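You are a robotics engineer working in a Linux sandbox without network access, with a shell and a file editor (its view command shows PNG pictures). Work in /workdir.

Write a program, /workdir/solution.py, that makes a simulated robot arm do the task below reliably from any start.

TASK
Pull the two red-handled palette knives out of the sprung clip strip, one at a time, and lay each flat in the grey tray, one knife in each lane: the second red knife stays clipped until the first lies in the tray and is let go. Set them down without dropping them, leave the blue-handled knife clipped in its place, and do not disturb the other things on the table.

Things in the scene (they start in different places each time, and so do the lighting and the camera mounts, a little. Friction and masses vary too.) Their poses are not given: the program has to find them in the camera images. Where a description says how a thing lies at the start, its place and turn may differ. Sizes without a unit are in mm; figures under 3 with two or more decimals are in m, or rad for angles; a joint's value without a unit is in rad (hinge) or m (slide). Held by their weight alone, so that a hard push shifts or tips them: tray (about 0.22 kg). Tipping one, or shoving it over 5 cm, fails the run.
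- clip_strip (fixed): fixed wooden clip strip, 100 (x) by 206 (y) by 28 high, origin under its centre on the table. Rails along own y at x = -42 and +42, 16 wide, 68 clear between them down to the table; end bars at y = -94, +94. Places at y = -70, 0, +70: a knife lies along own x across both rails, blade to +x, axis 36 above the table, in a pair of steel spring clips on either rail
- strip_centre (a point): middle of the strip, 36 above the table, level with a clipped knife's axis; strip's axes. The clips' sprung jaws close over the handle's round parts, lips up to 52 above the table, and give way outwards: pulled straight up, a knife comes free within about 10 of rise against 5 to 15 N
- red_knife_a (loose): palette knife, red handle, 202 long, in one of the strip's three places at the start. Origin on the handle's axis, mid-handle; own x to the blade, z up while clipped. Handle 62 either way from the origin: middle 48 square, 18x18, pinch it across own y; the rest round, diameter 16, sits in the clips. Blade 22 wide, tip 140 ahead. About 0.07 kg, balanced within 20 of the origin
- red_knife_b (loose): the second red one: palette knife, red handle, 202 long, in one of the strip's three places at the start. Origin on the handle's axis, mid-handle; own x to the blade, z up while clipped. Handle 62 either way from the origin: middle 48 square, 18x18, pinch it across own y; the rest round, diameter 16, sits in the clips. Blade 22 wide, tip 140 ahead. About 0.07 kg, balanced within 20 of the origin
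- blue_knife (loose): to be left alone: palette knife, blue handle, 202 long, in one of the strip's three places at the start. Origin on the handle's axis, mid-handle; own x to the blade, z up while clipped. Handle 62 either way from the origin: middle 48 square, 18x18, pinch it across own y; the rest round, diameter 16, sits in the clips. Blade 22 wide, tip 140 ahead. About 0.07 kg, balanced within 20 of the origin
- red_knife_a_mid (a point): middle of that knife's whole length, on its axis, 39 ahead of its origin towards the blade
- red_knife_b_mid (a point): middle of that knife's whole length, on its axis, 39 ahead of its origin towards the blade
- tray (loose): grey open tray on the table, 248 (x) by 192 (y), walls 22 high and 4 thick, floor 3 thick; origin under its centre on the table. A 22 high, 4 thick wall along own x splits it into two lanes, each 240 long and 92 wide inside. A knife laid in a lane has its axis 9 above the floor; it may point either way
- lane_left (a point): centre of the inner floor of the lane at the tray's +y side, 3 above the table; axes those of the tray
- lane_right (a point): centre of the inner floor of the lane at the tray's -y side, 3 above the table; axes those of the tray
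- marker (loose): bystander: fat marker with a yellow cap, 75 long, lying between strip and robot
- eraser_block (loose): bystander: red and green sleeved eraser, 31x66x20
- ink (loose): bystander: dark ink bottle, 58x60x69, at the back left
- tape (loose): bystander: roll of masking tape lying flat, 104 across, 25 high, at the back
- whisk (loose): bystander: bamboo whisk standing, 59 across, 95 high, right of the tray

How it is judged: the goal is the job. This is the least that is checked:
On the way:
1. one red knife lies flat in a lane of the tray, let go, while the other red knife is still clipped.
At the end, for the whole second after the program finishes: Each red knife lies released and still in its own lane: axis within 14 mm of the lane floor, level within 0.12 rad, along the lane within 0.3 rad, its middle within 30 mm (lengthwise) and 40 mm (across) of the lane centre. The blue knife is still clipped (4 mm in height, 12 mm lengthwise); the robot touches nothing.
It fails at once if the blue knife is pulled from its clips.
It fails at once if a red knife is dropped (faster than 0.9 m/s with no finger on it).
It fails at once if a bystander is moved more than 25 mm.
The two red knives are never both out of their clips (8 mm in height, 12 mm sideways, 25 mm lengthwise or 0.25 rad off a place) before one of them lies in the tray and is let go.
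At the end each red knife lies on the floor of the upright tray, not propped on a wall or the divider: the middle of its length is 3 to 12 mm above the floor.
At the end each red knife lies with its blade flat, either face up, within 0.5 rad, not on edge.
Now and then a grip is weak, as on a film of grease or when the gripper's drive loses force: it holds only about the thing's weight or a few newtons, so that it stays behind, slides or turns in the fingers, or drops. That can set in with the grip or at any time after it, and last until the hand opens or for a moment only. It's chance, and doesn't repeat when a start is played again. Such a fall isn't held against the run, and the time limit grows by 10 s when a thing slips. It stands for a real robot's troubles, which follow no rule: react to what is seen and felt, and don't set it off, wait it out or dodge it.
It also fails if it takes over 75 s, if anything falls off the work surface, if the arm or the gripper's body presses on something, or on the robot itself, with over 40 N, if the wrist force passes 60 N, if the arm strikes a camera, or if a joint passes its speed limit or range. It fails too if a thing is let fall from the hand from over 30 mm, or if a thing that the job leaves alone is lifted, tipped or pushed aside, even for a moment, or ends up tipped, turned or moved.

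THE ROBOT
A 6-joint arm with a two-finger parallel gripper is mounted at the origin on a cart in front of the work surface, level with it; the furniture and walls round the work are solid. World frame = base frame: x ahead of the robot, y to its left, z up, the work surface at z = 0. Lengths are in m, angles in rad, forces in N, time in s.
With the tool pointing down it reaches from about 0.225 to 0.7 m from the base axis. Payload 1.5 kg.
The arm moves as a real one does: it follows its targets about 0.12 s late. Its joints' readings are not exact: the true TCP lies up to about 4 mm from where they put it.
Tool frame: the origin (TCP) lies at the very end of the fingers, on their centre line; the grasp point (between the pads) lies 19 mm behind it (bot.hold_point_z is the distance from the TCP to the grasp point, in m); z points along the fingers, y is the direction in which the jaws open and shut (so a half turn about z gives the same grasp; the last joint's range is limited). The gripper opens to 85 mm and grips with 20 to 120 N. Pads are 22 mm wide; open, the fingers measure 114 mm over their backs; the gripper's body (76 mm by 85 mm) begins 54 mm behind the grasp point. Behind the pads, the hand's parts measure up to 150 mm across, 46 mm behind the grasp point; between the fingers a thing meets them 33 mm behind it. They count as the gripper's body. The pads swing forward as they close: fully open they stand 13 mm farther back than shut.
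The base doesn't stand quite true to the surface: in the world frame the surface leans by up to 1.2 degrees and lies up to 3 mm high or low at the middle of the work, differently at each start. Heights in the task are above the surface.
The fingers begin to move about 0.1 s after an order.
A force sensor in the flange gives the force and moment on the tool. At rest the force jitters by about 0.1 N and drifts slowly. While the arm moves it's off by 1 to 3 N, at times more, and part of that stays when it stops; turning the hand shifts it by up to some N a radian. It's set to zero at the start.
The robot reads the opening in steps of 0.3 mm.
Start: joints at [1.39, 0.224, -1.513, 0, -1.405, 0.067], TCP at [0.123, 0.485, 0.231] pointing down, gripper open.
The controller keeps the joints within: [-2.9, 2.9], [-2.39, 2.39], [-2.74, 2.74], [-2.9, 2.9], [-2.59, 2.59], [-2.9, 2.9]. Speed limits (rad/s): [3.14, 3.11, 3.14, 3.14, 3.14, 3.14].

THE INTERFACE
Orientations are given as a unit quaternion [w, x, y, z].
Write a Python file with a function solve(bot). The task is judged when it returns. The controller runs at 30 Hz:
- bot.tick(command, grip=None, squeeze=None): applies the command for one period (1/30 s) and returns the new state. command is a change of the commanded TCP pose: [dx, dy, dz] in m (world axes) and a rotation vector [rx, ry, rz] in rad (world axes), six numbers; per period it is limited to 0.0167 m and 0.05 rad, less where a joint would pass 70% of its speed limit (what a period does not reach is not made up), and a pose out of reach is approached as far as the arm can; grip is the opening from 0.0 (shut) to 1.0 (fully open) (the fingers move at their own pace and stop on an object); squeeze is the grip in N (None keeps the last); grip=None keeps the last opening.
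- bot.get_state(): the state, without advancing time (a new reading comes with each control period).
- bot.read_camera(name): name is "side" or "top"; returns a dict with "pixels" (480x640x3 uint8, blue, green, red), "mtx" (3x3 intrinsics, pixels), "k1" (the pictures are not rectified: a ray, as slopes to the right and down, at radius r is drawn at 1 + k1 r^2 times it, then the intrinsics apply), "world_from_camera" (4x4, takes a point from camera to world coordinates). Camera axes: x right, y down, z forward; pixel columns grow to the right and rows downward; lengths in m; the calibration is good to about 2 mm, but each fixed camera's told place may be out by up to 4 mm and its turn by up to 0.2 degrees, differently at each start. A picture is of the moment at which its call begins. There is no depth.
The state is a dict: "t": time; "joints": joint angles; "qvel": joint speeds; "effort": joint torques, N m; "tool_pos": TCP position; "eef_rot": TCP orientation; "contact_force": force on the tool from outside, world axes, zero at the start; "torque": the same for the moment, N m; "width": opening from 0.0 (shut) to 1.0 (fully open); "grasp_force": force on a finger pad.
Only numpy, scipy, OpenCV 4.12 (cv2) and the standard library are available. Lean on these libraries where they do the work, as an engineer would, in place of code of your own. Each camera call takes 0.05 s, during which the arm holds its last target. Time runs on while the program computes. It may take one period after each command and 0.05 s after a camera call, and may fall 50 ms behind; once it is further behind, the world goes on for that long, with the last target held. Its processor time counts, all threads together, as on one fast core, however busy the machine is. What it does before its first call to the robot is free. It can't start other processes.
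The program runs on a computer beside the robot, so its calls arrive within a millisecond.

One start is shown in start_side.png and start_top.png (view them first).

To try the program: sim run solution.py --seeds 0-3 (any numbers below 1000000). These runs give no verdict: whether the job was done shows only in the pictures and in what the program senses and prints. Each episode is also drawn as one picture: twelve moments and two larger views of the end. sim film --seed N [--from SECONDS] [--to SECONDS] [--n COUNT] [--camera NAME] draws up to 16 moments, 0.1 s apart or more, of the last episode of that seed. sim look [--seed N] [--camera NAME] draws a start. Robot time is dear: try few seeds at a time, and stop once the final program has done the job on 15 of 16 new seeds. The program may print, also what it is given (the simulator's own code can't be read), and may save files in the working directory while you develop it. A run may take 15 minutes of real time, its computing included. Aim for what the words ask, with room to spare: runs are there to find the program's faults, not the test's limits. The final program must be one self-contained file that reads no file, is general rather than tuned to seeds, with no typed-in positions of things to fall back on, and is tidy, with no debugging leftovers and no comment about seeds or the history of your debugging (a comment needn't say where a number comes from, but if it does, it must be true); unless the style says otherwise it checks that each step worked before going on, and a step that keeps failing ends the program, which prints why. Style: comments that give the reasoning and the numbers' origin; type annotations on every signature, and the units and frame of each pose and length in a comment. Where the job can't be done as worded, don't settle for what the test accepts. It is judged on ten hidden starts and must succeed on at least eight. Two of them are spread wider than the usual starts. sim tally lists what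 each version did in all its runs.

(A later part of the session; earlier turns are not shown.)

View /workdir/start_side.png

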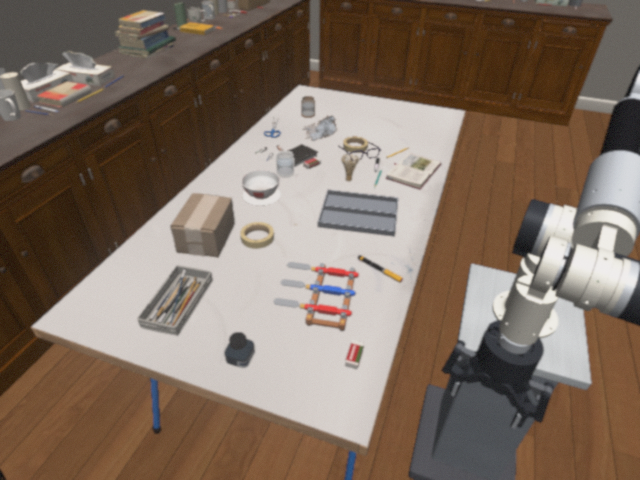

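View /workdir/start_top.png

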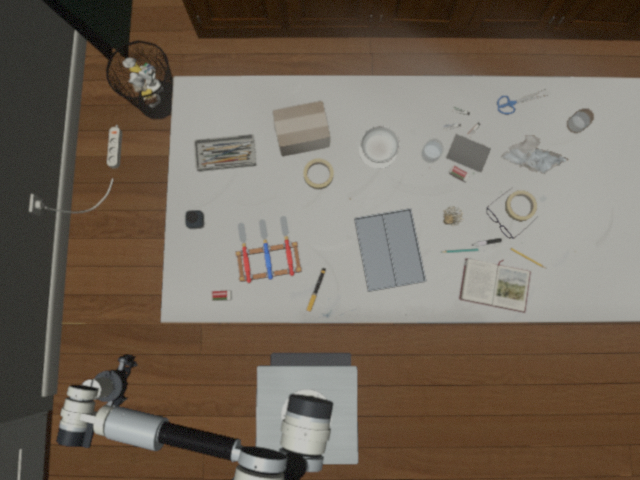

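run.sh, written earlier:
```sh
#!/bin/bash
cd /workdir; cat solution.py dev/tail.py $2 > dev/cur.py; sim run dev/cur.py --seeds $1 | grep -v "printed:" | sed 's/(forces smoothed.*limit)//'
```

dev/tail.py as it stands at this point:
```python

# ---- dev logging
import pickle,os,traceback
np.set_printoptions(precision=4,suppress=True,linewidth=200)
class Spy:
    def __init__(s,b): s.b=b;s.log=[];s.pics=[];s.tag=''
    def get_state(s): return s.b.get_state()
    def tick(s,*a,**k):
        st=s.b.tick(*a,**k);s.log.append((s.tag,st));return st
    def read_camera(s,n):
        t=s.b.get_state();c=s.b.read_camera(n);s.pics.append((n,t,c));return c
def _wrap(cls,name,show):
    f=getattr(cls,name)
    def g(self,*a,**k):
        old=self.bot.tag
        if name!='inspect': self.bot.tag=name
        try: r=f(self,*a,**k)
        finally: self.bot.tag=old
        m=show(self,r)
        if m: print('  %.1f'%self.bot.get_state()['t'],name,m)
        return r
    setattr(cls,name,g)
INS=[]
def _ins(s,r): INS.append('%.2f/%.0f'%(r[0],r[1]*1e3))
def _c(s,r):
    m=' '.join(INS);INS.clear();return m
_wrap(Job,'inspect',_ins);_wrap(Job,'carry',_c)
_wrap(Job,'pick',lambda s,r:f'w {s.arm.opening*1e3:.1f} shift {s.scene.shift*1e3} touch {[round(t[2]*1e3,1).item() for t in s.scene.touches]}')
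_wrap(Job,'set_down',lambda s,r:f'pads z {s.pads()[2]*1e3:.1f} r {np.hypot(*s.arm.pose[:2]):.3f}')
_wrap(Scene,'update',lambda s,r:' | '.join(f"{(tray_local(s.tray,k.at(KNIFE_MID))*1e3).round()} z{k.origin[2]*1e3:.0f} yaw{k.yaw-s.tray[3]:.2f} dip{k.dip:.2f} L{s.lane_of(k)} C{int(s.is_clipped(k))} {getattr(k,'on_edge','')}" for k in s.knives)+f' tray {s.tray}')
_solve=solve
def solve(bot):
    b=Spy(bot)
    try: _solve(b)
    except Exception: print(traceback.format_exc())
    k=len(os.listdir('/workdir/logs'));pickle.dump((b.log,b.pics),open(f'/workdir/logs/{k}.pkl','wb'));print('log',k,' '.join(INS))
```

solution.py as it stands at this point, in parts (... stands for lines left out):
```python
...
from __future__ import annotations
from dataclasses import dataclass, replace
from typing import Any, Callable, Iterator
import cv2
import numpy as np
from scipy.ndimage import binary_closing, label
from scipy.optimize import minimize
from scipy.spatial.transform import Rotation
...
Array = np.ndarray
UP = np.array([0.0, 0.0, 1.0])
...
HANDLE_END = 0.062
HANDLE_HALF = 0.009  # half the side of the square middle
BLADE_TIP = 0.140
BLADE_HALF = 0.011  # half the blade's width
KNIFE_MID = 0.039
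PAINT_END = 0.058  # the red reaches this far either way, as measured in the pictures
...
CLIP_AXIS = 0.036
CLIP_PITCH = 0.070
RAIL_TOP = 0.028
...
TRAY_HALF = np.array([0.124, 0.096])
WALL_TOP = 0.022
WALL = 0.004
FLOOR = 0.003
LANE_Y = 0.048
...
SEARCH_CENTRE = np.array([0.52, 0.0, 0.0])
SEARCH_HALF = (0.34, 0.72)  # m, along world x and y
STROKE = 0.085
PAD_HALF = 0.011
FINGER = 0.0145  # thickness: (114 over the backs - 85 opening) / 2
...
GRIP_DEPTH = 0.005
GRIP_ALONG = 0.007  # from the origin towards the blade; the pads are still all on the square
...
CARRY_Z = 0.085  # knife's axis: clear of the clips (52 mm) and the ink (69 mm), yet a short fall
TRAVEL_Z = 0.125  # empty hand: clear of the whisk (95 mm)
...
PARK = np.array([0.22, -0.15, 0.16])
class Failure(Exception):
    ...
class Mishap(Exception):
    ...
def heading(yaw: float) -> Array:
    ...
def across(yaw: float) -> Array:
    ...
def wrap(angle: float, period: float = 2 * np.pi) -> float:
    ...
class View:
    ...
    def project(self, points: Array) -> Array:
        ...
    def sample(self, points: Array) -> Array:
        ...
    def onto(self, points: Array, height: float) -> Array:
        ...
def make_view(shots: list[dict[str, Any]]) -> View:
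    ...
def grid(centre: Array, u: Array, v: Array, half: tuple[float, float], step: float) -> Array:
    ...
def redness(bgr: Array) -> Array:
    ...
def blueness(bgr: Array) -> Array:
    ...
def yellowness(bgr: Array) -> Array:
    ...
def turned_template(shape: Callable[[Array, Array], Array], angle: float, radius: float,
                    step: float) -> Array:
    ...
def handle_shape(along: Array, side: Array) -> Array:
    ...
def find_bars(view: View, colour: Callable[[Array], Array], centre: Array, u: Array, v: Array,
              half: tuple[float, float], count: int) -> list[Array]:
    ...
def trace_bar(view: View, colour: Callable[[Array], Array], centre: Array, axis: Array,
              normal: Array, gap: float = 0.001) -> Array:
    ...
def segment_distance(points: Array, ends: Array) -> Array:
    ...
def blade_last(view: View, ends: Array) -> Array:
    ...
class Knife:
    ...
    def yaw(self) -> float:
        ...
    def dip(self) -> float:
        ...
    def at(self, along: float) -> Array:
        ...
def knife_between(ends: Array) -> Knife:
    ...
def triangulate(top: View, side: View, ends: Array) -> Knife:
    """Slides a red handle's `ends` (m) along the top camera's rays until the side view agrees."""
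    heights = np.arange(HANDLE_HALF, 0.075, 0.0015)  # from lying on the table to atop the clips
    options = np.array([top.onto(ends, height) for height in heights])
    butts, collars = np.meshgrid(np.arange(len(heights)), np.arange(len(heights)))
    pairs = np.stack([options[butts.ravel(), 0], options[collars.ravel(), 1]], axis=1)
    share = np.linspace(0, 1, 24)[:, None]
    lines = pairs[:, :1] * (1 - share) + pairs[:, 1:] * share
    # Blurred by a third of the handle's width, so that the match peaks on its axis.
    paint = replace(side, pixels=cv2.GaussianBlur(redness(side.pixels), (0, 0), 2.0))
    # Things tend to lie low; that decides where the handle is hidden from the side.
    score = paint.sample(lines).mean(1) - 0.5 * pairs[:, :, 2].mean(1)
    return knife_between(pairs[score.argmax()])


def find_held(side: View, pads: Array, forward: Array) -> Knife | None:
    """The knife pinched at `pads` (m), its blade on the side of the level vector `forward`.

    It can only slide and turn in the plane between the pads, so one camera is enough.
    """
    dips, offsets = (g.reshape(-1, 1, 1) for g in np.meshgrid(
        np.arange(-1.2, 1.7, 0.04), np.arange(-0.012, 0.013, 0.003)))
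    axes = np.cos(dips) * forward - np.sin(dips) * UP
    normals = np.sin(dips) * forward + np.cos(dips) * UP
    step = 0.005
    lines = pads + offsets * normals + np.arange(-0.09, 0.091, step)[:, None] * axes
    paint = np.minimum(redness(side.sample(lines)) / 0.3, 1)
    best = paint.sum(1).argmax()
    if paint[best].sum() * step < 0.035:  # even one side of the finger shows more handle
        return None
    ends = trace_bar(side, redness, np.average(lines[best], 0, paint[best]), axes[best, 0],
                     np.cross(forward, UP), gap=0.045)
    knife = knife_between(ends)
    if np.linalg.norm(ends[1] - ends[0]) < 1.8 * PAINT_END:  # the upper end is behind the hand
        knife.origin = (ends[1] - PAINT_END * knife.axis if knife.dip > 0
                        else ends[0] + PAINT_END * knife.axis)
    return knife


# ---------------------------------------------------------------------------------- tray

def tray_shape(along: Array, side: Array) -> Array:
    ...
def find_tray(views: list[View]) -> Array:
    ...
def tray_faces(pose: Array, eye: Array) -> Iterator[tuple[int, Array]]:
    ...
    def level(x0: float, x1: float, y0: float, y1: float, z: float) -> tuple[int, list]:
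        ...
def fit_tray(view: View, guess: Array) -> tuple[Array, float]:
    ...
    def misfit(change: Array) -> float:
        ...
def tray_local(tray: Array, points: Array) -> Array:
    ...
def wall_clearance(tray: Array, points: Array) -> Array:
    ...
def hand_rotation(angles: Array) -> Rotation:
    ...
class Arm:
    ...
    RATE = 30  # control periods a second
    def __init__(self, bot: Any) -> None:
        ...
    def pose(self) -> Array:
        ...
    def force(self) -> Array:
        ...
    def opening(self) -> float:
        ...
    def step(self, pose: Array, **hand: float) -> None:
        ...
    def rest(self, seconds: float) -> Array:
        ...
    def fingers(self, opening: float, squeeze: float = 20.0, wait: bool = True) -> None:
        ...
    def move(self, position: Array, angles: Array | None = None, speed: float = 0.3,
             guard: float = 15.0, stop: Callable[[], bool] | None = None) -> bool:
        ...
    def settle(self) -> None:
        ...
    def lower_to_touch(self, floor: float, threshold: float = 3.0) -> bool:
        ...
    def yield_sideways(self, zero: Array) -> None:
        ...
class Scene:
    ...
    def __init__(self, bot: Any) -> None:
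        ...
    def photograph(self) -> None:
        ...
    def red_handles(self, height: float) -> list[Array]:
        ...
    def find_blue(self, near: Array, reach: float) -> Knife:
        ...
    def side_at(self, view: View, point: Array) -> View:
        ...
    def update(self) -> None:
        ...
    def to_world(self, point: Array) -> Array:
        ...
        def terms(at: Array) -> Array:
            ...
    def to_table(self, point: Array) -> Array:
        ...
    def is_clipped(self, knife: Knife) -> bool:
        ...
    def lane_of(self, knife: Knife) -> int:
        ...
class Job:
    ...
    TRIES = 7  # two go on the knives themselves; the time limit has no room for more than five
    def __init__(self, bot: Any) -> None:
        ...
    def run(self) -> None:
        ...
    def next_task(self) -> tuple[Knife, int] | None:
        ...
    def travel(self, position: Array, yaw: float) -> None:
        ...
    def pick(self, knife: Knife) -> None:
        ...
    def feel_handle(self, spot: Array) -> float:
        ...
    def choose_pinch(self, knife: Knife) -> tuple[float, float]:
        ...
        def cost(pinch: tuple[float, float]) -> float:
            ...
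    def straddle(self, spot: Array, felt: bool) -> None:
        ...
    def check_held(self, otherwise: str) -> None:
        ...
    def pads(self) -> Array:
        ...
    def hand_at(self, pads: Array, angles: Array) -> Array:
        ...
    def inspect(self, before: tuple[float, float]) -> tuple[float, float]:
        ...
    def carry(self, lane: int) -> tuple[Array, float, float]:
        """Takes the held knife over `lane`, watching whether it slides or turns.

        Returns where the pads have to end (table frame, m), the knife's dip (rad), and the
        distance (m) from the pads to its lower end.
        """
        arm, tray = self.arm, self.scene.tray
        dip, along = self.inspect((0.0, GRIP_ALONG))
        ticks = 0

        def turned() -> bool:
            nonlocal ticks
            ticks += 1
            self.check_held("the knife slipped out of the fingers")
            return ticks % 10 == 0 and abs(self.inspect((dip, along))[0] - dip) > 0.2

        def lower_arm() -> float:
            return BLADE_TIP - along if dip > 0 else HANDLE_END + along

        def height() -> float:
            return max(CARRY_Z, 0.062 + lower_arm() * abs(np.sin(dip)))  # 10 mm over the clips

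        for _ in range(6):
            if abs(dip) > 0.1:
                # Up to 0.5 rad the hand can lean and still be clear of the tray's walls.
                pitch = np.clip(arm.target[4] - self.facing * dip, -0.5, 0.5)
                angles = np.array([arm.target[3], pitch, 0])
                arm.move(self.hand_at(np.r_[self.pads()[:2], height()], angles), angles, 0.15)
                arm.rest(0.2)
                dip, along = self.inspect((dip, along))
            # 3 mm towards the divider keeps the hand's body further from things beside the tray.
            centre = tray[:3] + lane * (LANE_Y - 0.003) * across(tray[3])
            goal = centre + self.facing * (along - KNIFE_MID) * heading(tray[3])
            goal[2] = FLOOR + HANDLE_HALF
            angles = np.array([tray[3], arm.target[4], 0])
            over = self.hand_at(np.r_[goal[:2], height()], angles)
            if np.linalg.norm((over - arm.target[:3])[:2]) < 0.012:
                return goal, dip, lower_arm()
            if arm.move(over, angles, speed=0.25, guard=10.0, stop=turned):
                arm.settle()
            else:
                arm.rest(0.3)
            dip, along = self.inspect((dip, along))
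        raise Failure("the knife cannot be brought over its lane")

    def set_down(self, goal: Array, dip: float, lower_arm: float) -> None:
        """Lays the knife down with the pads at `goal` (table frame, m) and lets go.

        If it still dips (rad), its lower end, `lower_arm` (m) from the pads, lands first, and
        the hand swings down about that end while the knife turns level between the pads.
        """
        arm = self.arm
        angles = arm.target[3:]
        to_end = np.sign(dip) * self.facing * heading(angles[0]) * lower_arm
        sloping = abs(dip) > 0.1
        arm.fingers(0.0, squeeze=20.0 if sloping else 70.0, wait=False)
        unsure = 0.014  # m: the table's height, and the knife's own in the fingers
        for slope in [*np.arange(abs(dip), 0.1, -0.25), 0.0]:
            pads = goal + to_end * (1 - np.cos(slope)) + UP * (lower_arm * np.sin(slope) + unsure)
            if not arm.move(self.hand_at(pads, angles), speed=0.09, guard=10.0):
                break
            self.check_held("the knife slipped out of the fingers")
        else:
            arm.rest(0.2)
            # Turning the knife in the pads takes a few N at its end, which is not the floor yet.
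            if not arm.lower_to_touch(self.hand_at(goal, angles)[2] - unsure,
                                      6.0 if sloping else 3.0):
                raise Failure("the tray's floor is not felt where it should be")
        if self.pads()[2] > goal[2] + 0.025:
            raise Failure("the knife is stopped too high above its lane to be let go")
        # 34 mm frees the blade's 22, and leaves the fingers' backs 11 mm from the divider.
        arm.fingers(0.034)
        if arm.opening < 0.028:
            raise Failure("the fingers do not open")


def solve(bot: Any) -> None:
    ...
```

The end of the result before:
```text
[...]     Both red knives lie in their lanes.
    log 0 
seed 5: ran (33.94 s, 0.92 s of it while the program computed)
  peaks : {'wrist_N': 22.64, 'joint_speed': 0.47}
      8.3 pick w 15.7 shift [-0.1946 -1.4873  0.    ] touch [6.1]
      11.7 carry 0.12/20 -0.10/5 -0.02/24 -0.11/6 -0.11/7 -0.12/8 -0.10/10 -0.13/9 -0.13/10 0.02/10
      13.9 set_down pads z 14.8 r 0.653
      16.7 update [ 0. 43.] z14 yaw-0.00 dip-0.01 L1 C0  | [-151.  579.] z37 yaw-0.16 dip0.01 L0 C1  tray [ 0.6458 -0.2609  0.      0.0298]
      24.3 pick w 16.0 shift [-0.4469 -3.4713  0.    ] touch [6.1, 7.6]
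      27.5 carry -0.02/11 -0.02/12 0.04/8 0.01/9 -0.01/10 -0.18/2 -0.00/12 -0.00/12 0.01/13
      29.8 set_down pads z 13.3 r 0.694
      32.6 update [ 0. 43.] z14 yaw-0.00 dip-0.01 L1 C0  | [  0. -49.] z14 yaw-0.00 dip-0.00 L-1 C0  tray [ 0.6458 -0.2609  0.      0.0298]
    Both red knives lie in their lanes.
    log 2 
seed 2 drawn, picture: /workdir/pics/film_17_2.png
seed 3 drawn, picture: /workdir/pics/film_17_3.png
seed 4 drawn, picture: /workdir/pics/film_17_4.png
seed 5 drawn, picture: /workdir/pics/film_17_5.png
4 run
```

```bash
cd /workdir; cat > dev/held.py <<'E'
import sys,pickle;sys.path.insert(0,'.')
from solution import *
rows=[]
for k in sys.argv[1:]:
    log,pics=pickle.load(open(f'logs/{k}.pkl','rb'));r=[]
    for n,s,c in pics:
        if n=='side' and s['tool_pos'][0]>0.28:
            v=make_view([c]);u,w=v.project(s['tool_pos']).astype(int)
            im=cv2.resize(cv2.getRectSubPix(c['pixels'],(100,80),(float(u-10),float(w))),None,fx=3,fy=3,interpolation=cv2.INTER_CUBIC)
            cv2.putText(im,'%s %.1f'%(k,s['t']),(3,14),0,.5,(0,160,0),2);r.append(im)
    rows+=r
while len(rows)%6: rows.append(rows[0]*0)
cv2.imwrite('dev/z.png',np.vstack([np.hstack(rows[i:i+6]) for i in range(0,len(rows),6)]))
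E
python3 dev/held.py 3 2
```

View /workdir/dev/z.png

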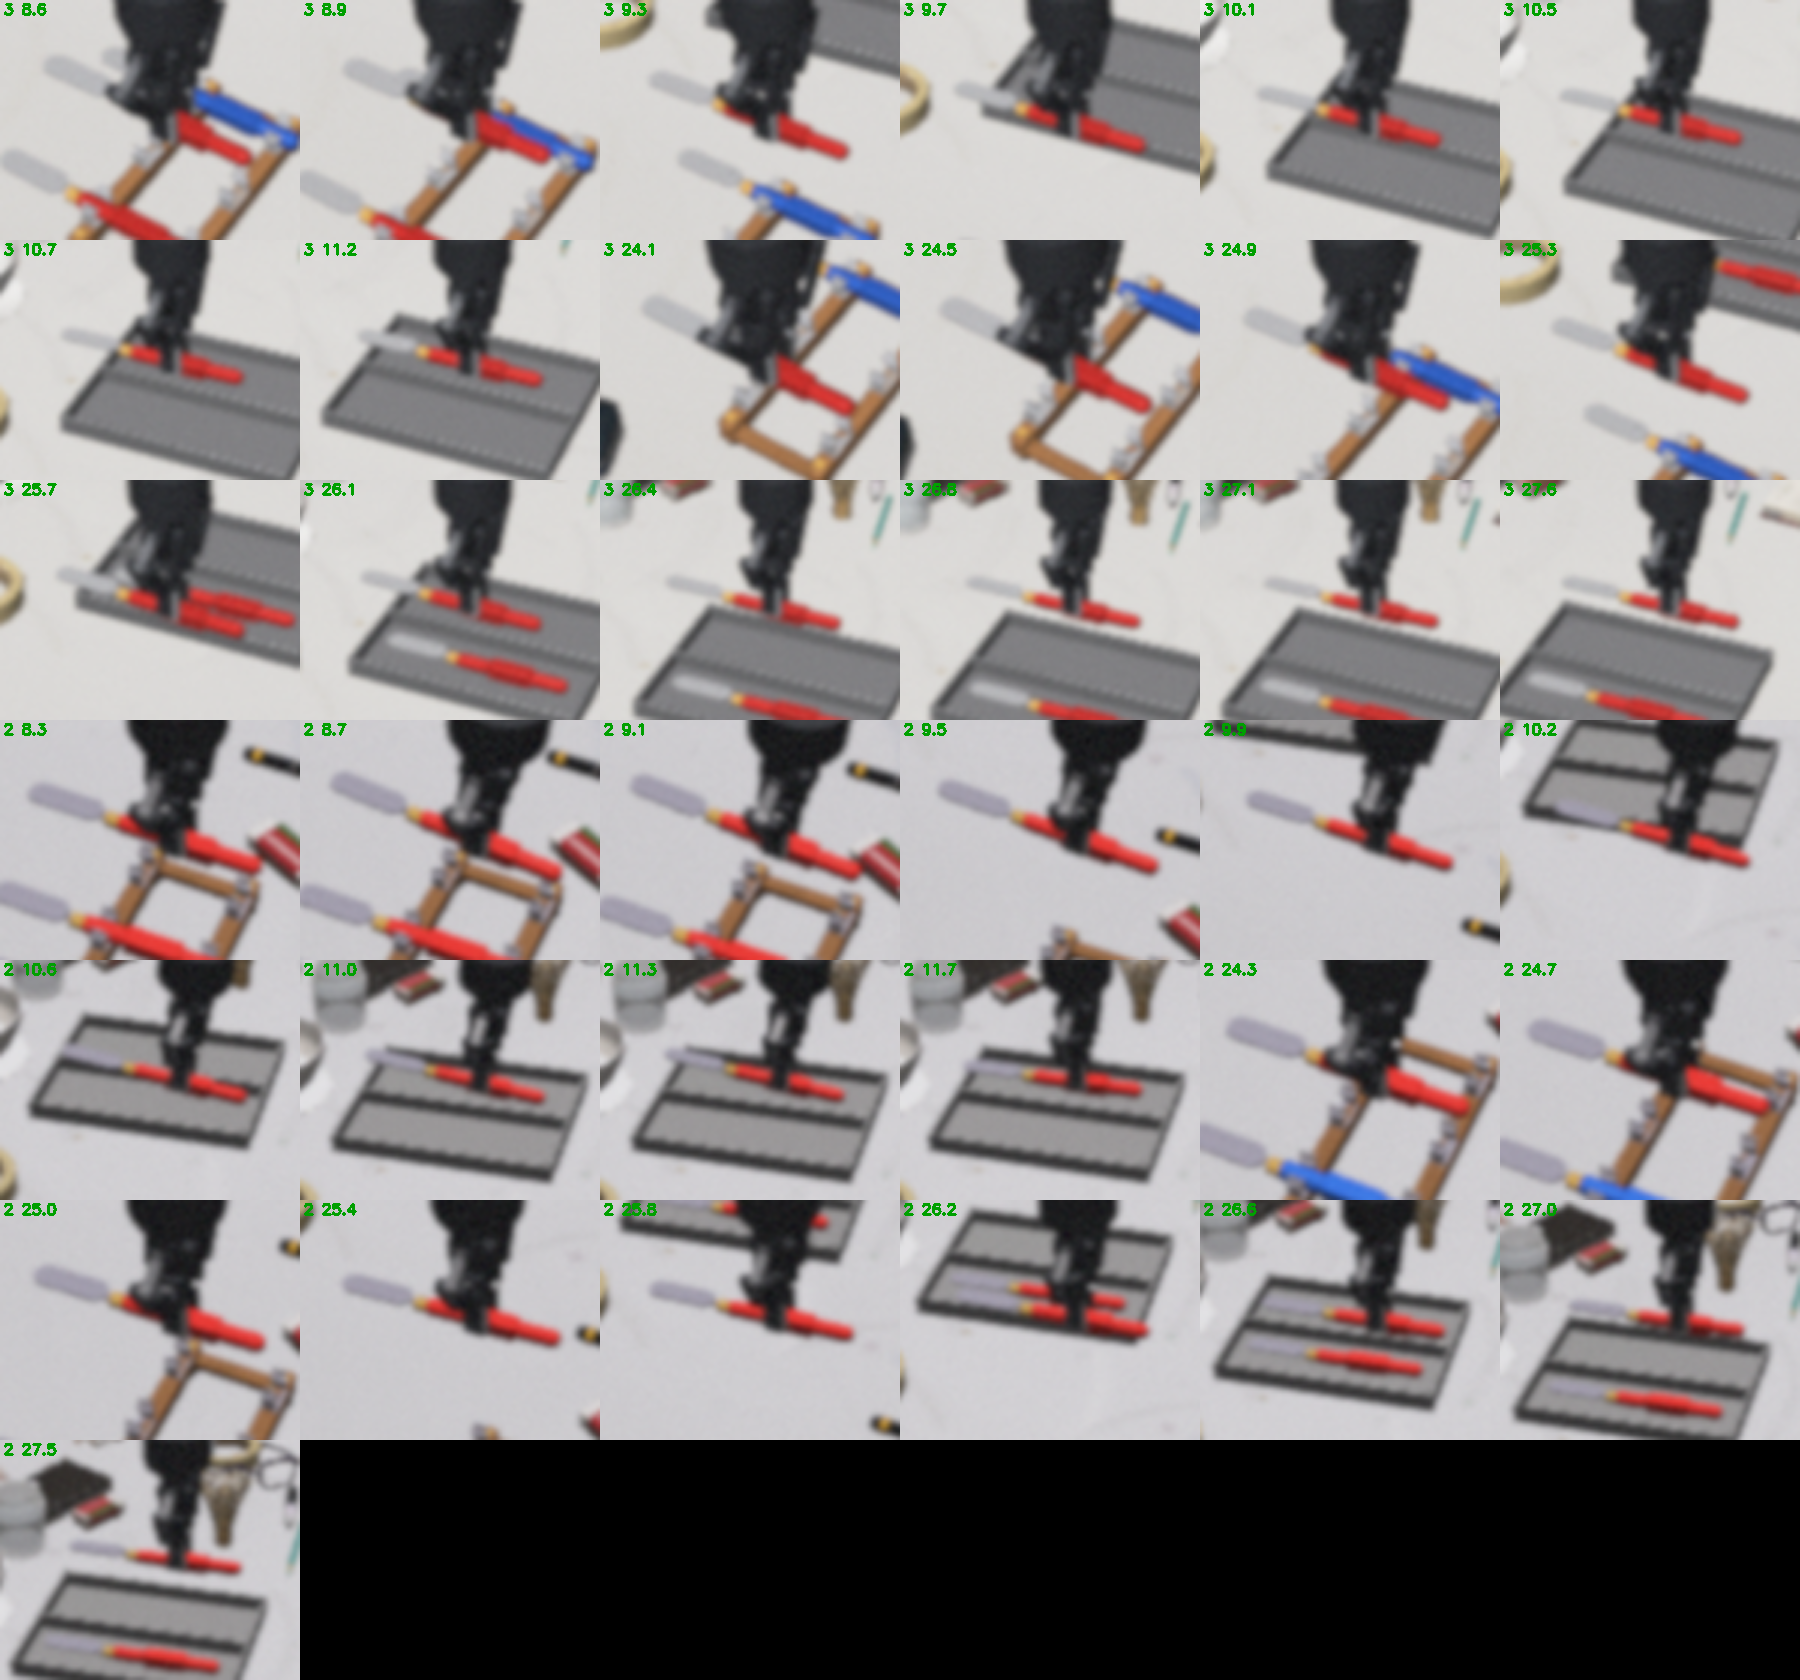

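```bash
cd /workdir; python3 - <<'E'
s=open('solution.py').read()
a=s.index("    knife = knife_between(ends)\n    if np.linalg.norm(ends[1] - ends[0]) < 1.8")
b=s.index("    return knife\n",a)
s=s[:a]+'''    knife = knife_between(ends)
    length = np.linalg.norm(ends[1] - ends[0])
    if length > 2.2 * PAINT_END:  # it has merged with something red behind it
        return None
    if length < 1.85 * PAINT_END:  # the end that seems nearer the pads is hidden by the hand
        reach = np.linalg.norm(ends - pads, axis=1)
        knife.origin = (ends[1] - PAINT_END * knife.axis if reach[1] > reach[0]
                        else ends[0] + PAINT_END * knife.axis)
'''+s[b:]
s=s.replace("            if abs(dip) > 0.1:\n                # Up to","            if abs(dip) > 0.15:\n                # Up to")
s=s.replace('''        sloping = abs(dip) > 0.1
        arm.fingers(0.0, squeeze=20.0 if sloping else 70.0, wait=False)
''','''        arm.fingers(0.0, squeeze=20.0, wait=False)  # light enough for the floor to level it
''').replace('''unsure,
                                      6.0 if sloping else 3.0):''','''unsure, threshold=6.0):''')
s=s.replace("np.arange(abs(dip), 0.1, -0.25)","np.arange(abs(dip), 0.06, -0.25)")
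open('solution.py','w').write(s)
E
dev/run.sh 6-13
```

```text
seed 6: ran (32.07 s, 0.97 s of it while the program computed)
  peaks : {'wrist_N': 25.2, 'joint_speed': 0.39}
      8.1 pick w 16.0 shift [0. 0. 0.] touch [6.7]
      10.4 carry 0.04/7 0.03/7 0.01/6 0.01/7 0.00/8 0.01/7 0.01/7
      12.4 set_down pads z 17.3 r 0.535
      14.8 update [ 24. 540.] z35 yaw-0.15 dip0.01 L0 C1  | [ 0. 43.] z14 yaw0.00 dip0.01 L1 C0  tray [ 0.5347 -0.2343  0.      0.0816]
      22.5 pick w 16.0 shift [-0.2096 -2.9927  0.    ] touch [6.7, 7.2]
      26.4 carry -0.01/60 0.06/8 0.05/8 0.02/8 0.01/8 -0.01/60 0.01/9 0.01/8 0.01/8 0.02/8 0.02/8
      28.3 set_down pads z 18.9 r 0.581
      30.7 update [ 0. 43.] z14 yaw0.00 dip0.01 L1 C0  | [ -1. -50.] z15 yaw0.01 dip-0.00 L-1 C0  tray [ 0.5347 -0.2343  0.      0.0816]
    Both red knives lie in their lanes.
    log 5 
seed 7: ran (29.71 s, 0.86 s of it while the program computed)
  peaks : {'wrist_N': 21.52, 'joint_speed': 0.39}
      8.3 pick w 16.0 shift [0. 0. 0.] touch [4.9]
      9.7 carry 0.02/8 -0.01/7 -0.01/8 -0.01/7 -0.01/7
      12.2 set_down pads z 10.8 r 0.502
      14.5 update [ 0. 44.] z14 yaw-0.01 dip-0.00 L1 C0  | [-68. 350.] z35 yaw0.04 dip-0.00 L0 C1  tray [ 0.5049 -0.1863  0.     -0.1993]
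      21.7 pick w 15.7 shift [-0.4018 -2.4675  0.    ] touch [4.9, 6.2]
      23.8 carry 0.01/7 0.01/7 -0.01/6 -0.02/8 -0.01/7 -0.01/6
      26.1 set_down pads z 13.8 r 0.516
      28.4 update [  1. -49.] z14 yaw0.00 dip0.01 L-1 C0  | [ 0. 44.] z14 yaw-0.01 dip-0.00 L1 C0  tray [ 0.5048 -0.1862  0.     -0.2013]
    Both red knives lie in their lanes.
    log 4 
seed 8: ran (31.51 s, 0.91 s of it while the program computed)
  peaks : {'wrist_N': 17.02, 'joint_speed': 0.42}
      8.6 pick w 16.0 shift [-0.6793  3.9419  0.    ] touch [1.9]
      10.6 carry 0.01/8 0.01/8 0.01/8 0.00/8 -0.00/9 0.00/8
      12.8 set_down pads z 13.9 r 0.562
      15.2 update [ 74. 469.] z34 yaw-0.08 dip-0.00 L0 C1  | [-0. 45.] z15 yaw-0.00 dip-0.00 L1 C0  tray [ 0.5733 -0.2233  0.      0.2485]
      22.8 pick w 16.0 shift [-0.2489  1.4792  0.    ] touch [1.9, 1.9]
      25.5 carry 0.02/8 0.02/8 0.01/8 0.01/8 0.02/8 0.00/9 0.00/8 0.01/9
      27.7 set_down pads z 14.3 r 0.618
      30.2 update [-0. 45.] z15 yaw-0.00 dip-0.00 L1 C0  | [ -1. -47.] z16 yaw0.00 dip-0.01 L-1 C0  tray [ 0.5733 -0.2233  0.      0.2485]
    Both red knives lie in their lanes.
    log 7 
seed 9: ran (31.7 s, 0.9 s of it while the program computed)
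  peaks : {'wrist_N': 13.55, 'joint_speed': 0.45}
      9.2 pick w 16.0 shift [-0.6334  3.9495  0.    ] touch [0.6]
      10.6 carry 0.01/6 0.01/6 0.02/7 0.02/7
      12.8 set_down pads z 12.8 r 0.645
      15.5 update [-2. 49.] z15 yaw-0.00 dip0.03 L1 C0  | [-67. 334.] z37 yaw0.29 dip0.01 L0 C1  tray [ 0.6486 -0.2223  0.     -0.1314]
      23.4 pick w 16.0 shift [ 0.256  -1.4781  0.    ] touch [0.6, 0.2]
      25.5 carry 0.03/9 0.02/8 0.04/8 0.01/9 0.02/8 0.02/8
      27.7 set_down pads z 13.8 r 0.666
      30.4 update [ -1. -46.] z16 yaw0.01 dip0.03 L-1 C0  | [-2. 49.] z15 yaw-0.00 dip0.03 L1 C0  tray [ 0.6486 -0.2223  0.     -0.1314]
    Both red knives lie in their lanes.
    log 6 
seed 10: ran (30.52 s, 0.95 s of it while the program computed)
  peaks : {'wrist_N': 15.55, 'joint_speed': 0.41}
      8.9 pick w 15.7 shift [-0.8389 -3.9111  0.    ] touch [4.4]
      10.4 carry 0.04/16 0.00/16 0.02/13 0.01/10
      12.4 set_down pads z 16.3 r 0.579
      15.0 update [ 2. 43.] z14 yaw-0.00 dip0.01 L1 C0  | [122. 298.] z31 yaw-0.42 dip0.03 L0 C1  tray [ 0.5971 -0.1865  0.      0.2122]
      22.3 pick w 16.0 shift [-0.8389 -3.9111  0.    ] touch [4.4, 4.8]
      24.3 carry 0.06/20 0.06/19 0.04/17 0.02/14 0.01/11 0.02/10
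      26.6 set_down pads z 12.3 r 0.625
      29.2 update [ -2. -47.] z16 yaw-0.00 dip-0.00 L-1 C0  | [ 2. 43.] z14 yaw-0.00 dip0.01 L1 C0  tray [ 0.5971 -0.1865  0.      0.2122]
    Both red knives lie in their lanes.
    log 8 
seed 11: ran (35.03 s, 0.91 s of it while the program computed)
  peaks : {'wrist_N': 28.09, 'joint_speed': 0.45}
      9.3 pick w 16.0 shift [0.9655 3.3642 0.    ] touch [-4.0]
      12.1 carry 0.05/6 0.04/5 0.02/5 -0.00/6 -0.01/6 -0.00/7 -0.00/7 0.00/8
      14.5 set_down pads z 10.4 r 0.589
      17.0 update [-1. 46.] z13 yaw-0.00 dip0.01 L1 C0  | [-192.  676.] z38 yaw-0.10 dip-0.00 L0 C1  tray [ 0.5364 -0.34    0.     -0.1793]
      25.0 pick w 16.0 shift [0.4091 1.4432 0.    ] touch [-4.0, -3.9]
      28.8 carry 0.09/10 0.09/9 0.08/8 0.05/5 0.01/6 -0.01/6 -0.00/8 -0.00/8 -0.01/8 0.00/8 0.00/9
      31.2 set_down pads z 11.2 r 0.625
      33.7 update [ -0. -46.] z13 yaw-0.01 dip0.01 L-1 C0  | [-1. 46.] z13 yaw-0.00 dip-0.01 L1 C0  tray [ 0.5367 -0.3399  0.     -0.1792]
    Both red knives lie in their lanes.
    log 11 
seed 12: ran (32.98 s, 0.93 s of it while the program computed)
  peaks : {'wrist_N': 25.0, 'joint_speed': 0.44}
      8.8 pick w 16.0 shift [-0.5698 -2.9454  0.    ] touch [0.9]
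      11.2 carry 0.02/7 0.01/6 -0.01/7 -0.01/7 -0.01/8 -0.02/9 -0.01/9
      13.2 set_down pads z 16.7 r 0.587
      15.9 update [-0. 44.] z14 yaw-0.00 dip-0.01 L1 C0  | [ 89. 630.] z37 yaw-0.29 dip-0.01 L0 C1  tray [ 0.5433 -0.331   0.      0.0985]
      23.8 pick w 15.7 shift [-0.8519 -4.4186  0.    ] touch [0.9, 0.4]
      27.2 carry -0.06/8 0.02/8 0.03/6 -0.01/6 -0.02/6 -0.02/7 -0.06/8 -0.01/9 -0.00/9 -0.01/10
      29.1 set_down pads z 18.8 r 0.644
      31.7 update [  0. -48.] z15 yaw-0.00 dip-0.03 L-1 C0  | [-0. 44.] z14 yaw0.00 dip-0.01 L1 C0  tray [ 0.5435 -0.3311  0.      0.097 ]
    Both red knives lie in their lanes.
    log 10 
seed 13: ran (31.45 s, 0.92 s of it while the program computed)
  peaks : {'wrist_N': 25.24, 'joint_speed': 0.37}
      8.6 pick w 16.0 shift [-0.4319 -2.9687  0.    ] touch [4.0]
      10.5 carry 0.05/6 0.04/6 0.02/7 0.03/8 0.02/9 0.03/9
      12.7 set_down pads z 13.8 r 0.514
      15.1 update [ 1. 42.] z14 yaw0.01 dip0.01 L1 C0  | [111. 439.] z37 yaw-0.31 dip0.01 L0 C1  tray [ 0.5143 -0.2293  0.      0.1664]
      22.8 pick w 16.0 shift [-0.9201 -6.4345  0.    ] touch [4.0, 4.5]
      25.4 carry 0.06/9 0.06/8 0.02/8 0.01/9 0.06/9 0.02/12 0.02/10 0.02/10
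      27.6 set_down pads z 14.9 r 0.569
      30.1 update [  0. -51.] z14 yaw0.01 dip0.01 L-1 C0  | [ 1. 42.] z14 yaw0.01 dip0.01 L1 C0  tray [ 0.5143 -0.2293  0.      0.1664]
    Both red knives lie in their lanes.
    log 9 
seed 6 drawn, picture: /workdir/pics/film_25_6.png
seed 7 drawn, picture: /workdir/pics/film_25_7.png
seed 8 drawn, picture: /workdir/pics/film_25_8.png
seed 9 drawn, picture: /workdir/pics/film_25_9.png
seed 10 drawn, picture: /workdir/pics/film_25_10.png
seed 11 drawn, picture: /workdir/pics/film_25_11.png
seed 12 drawn, picture: /workdir/pics/film_25_12.png
seed 13 drawn, picture: /workdir/pics/film_25_13.png
8 run
```

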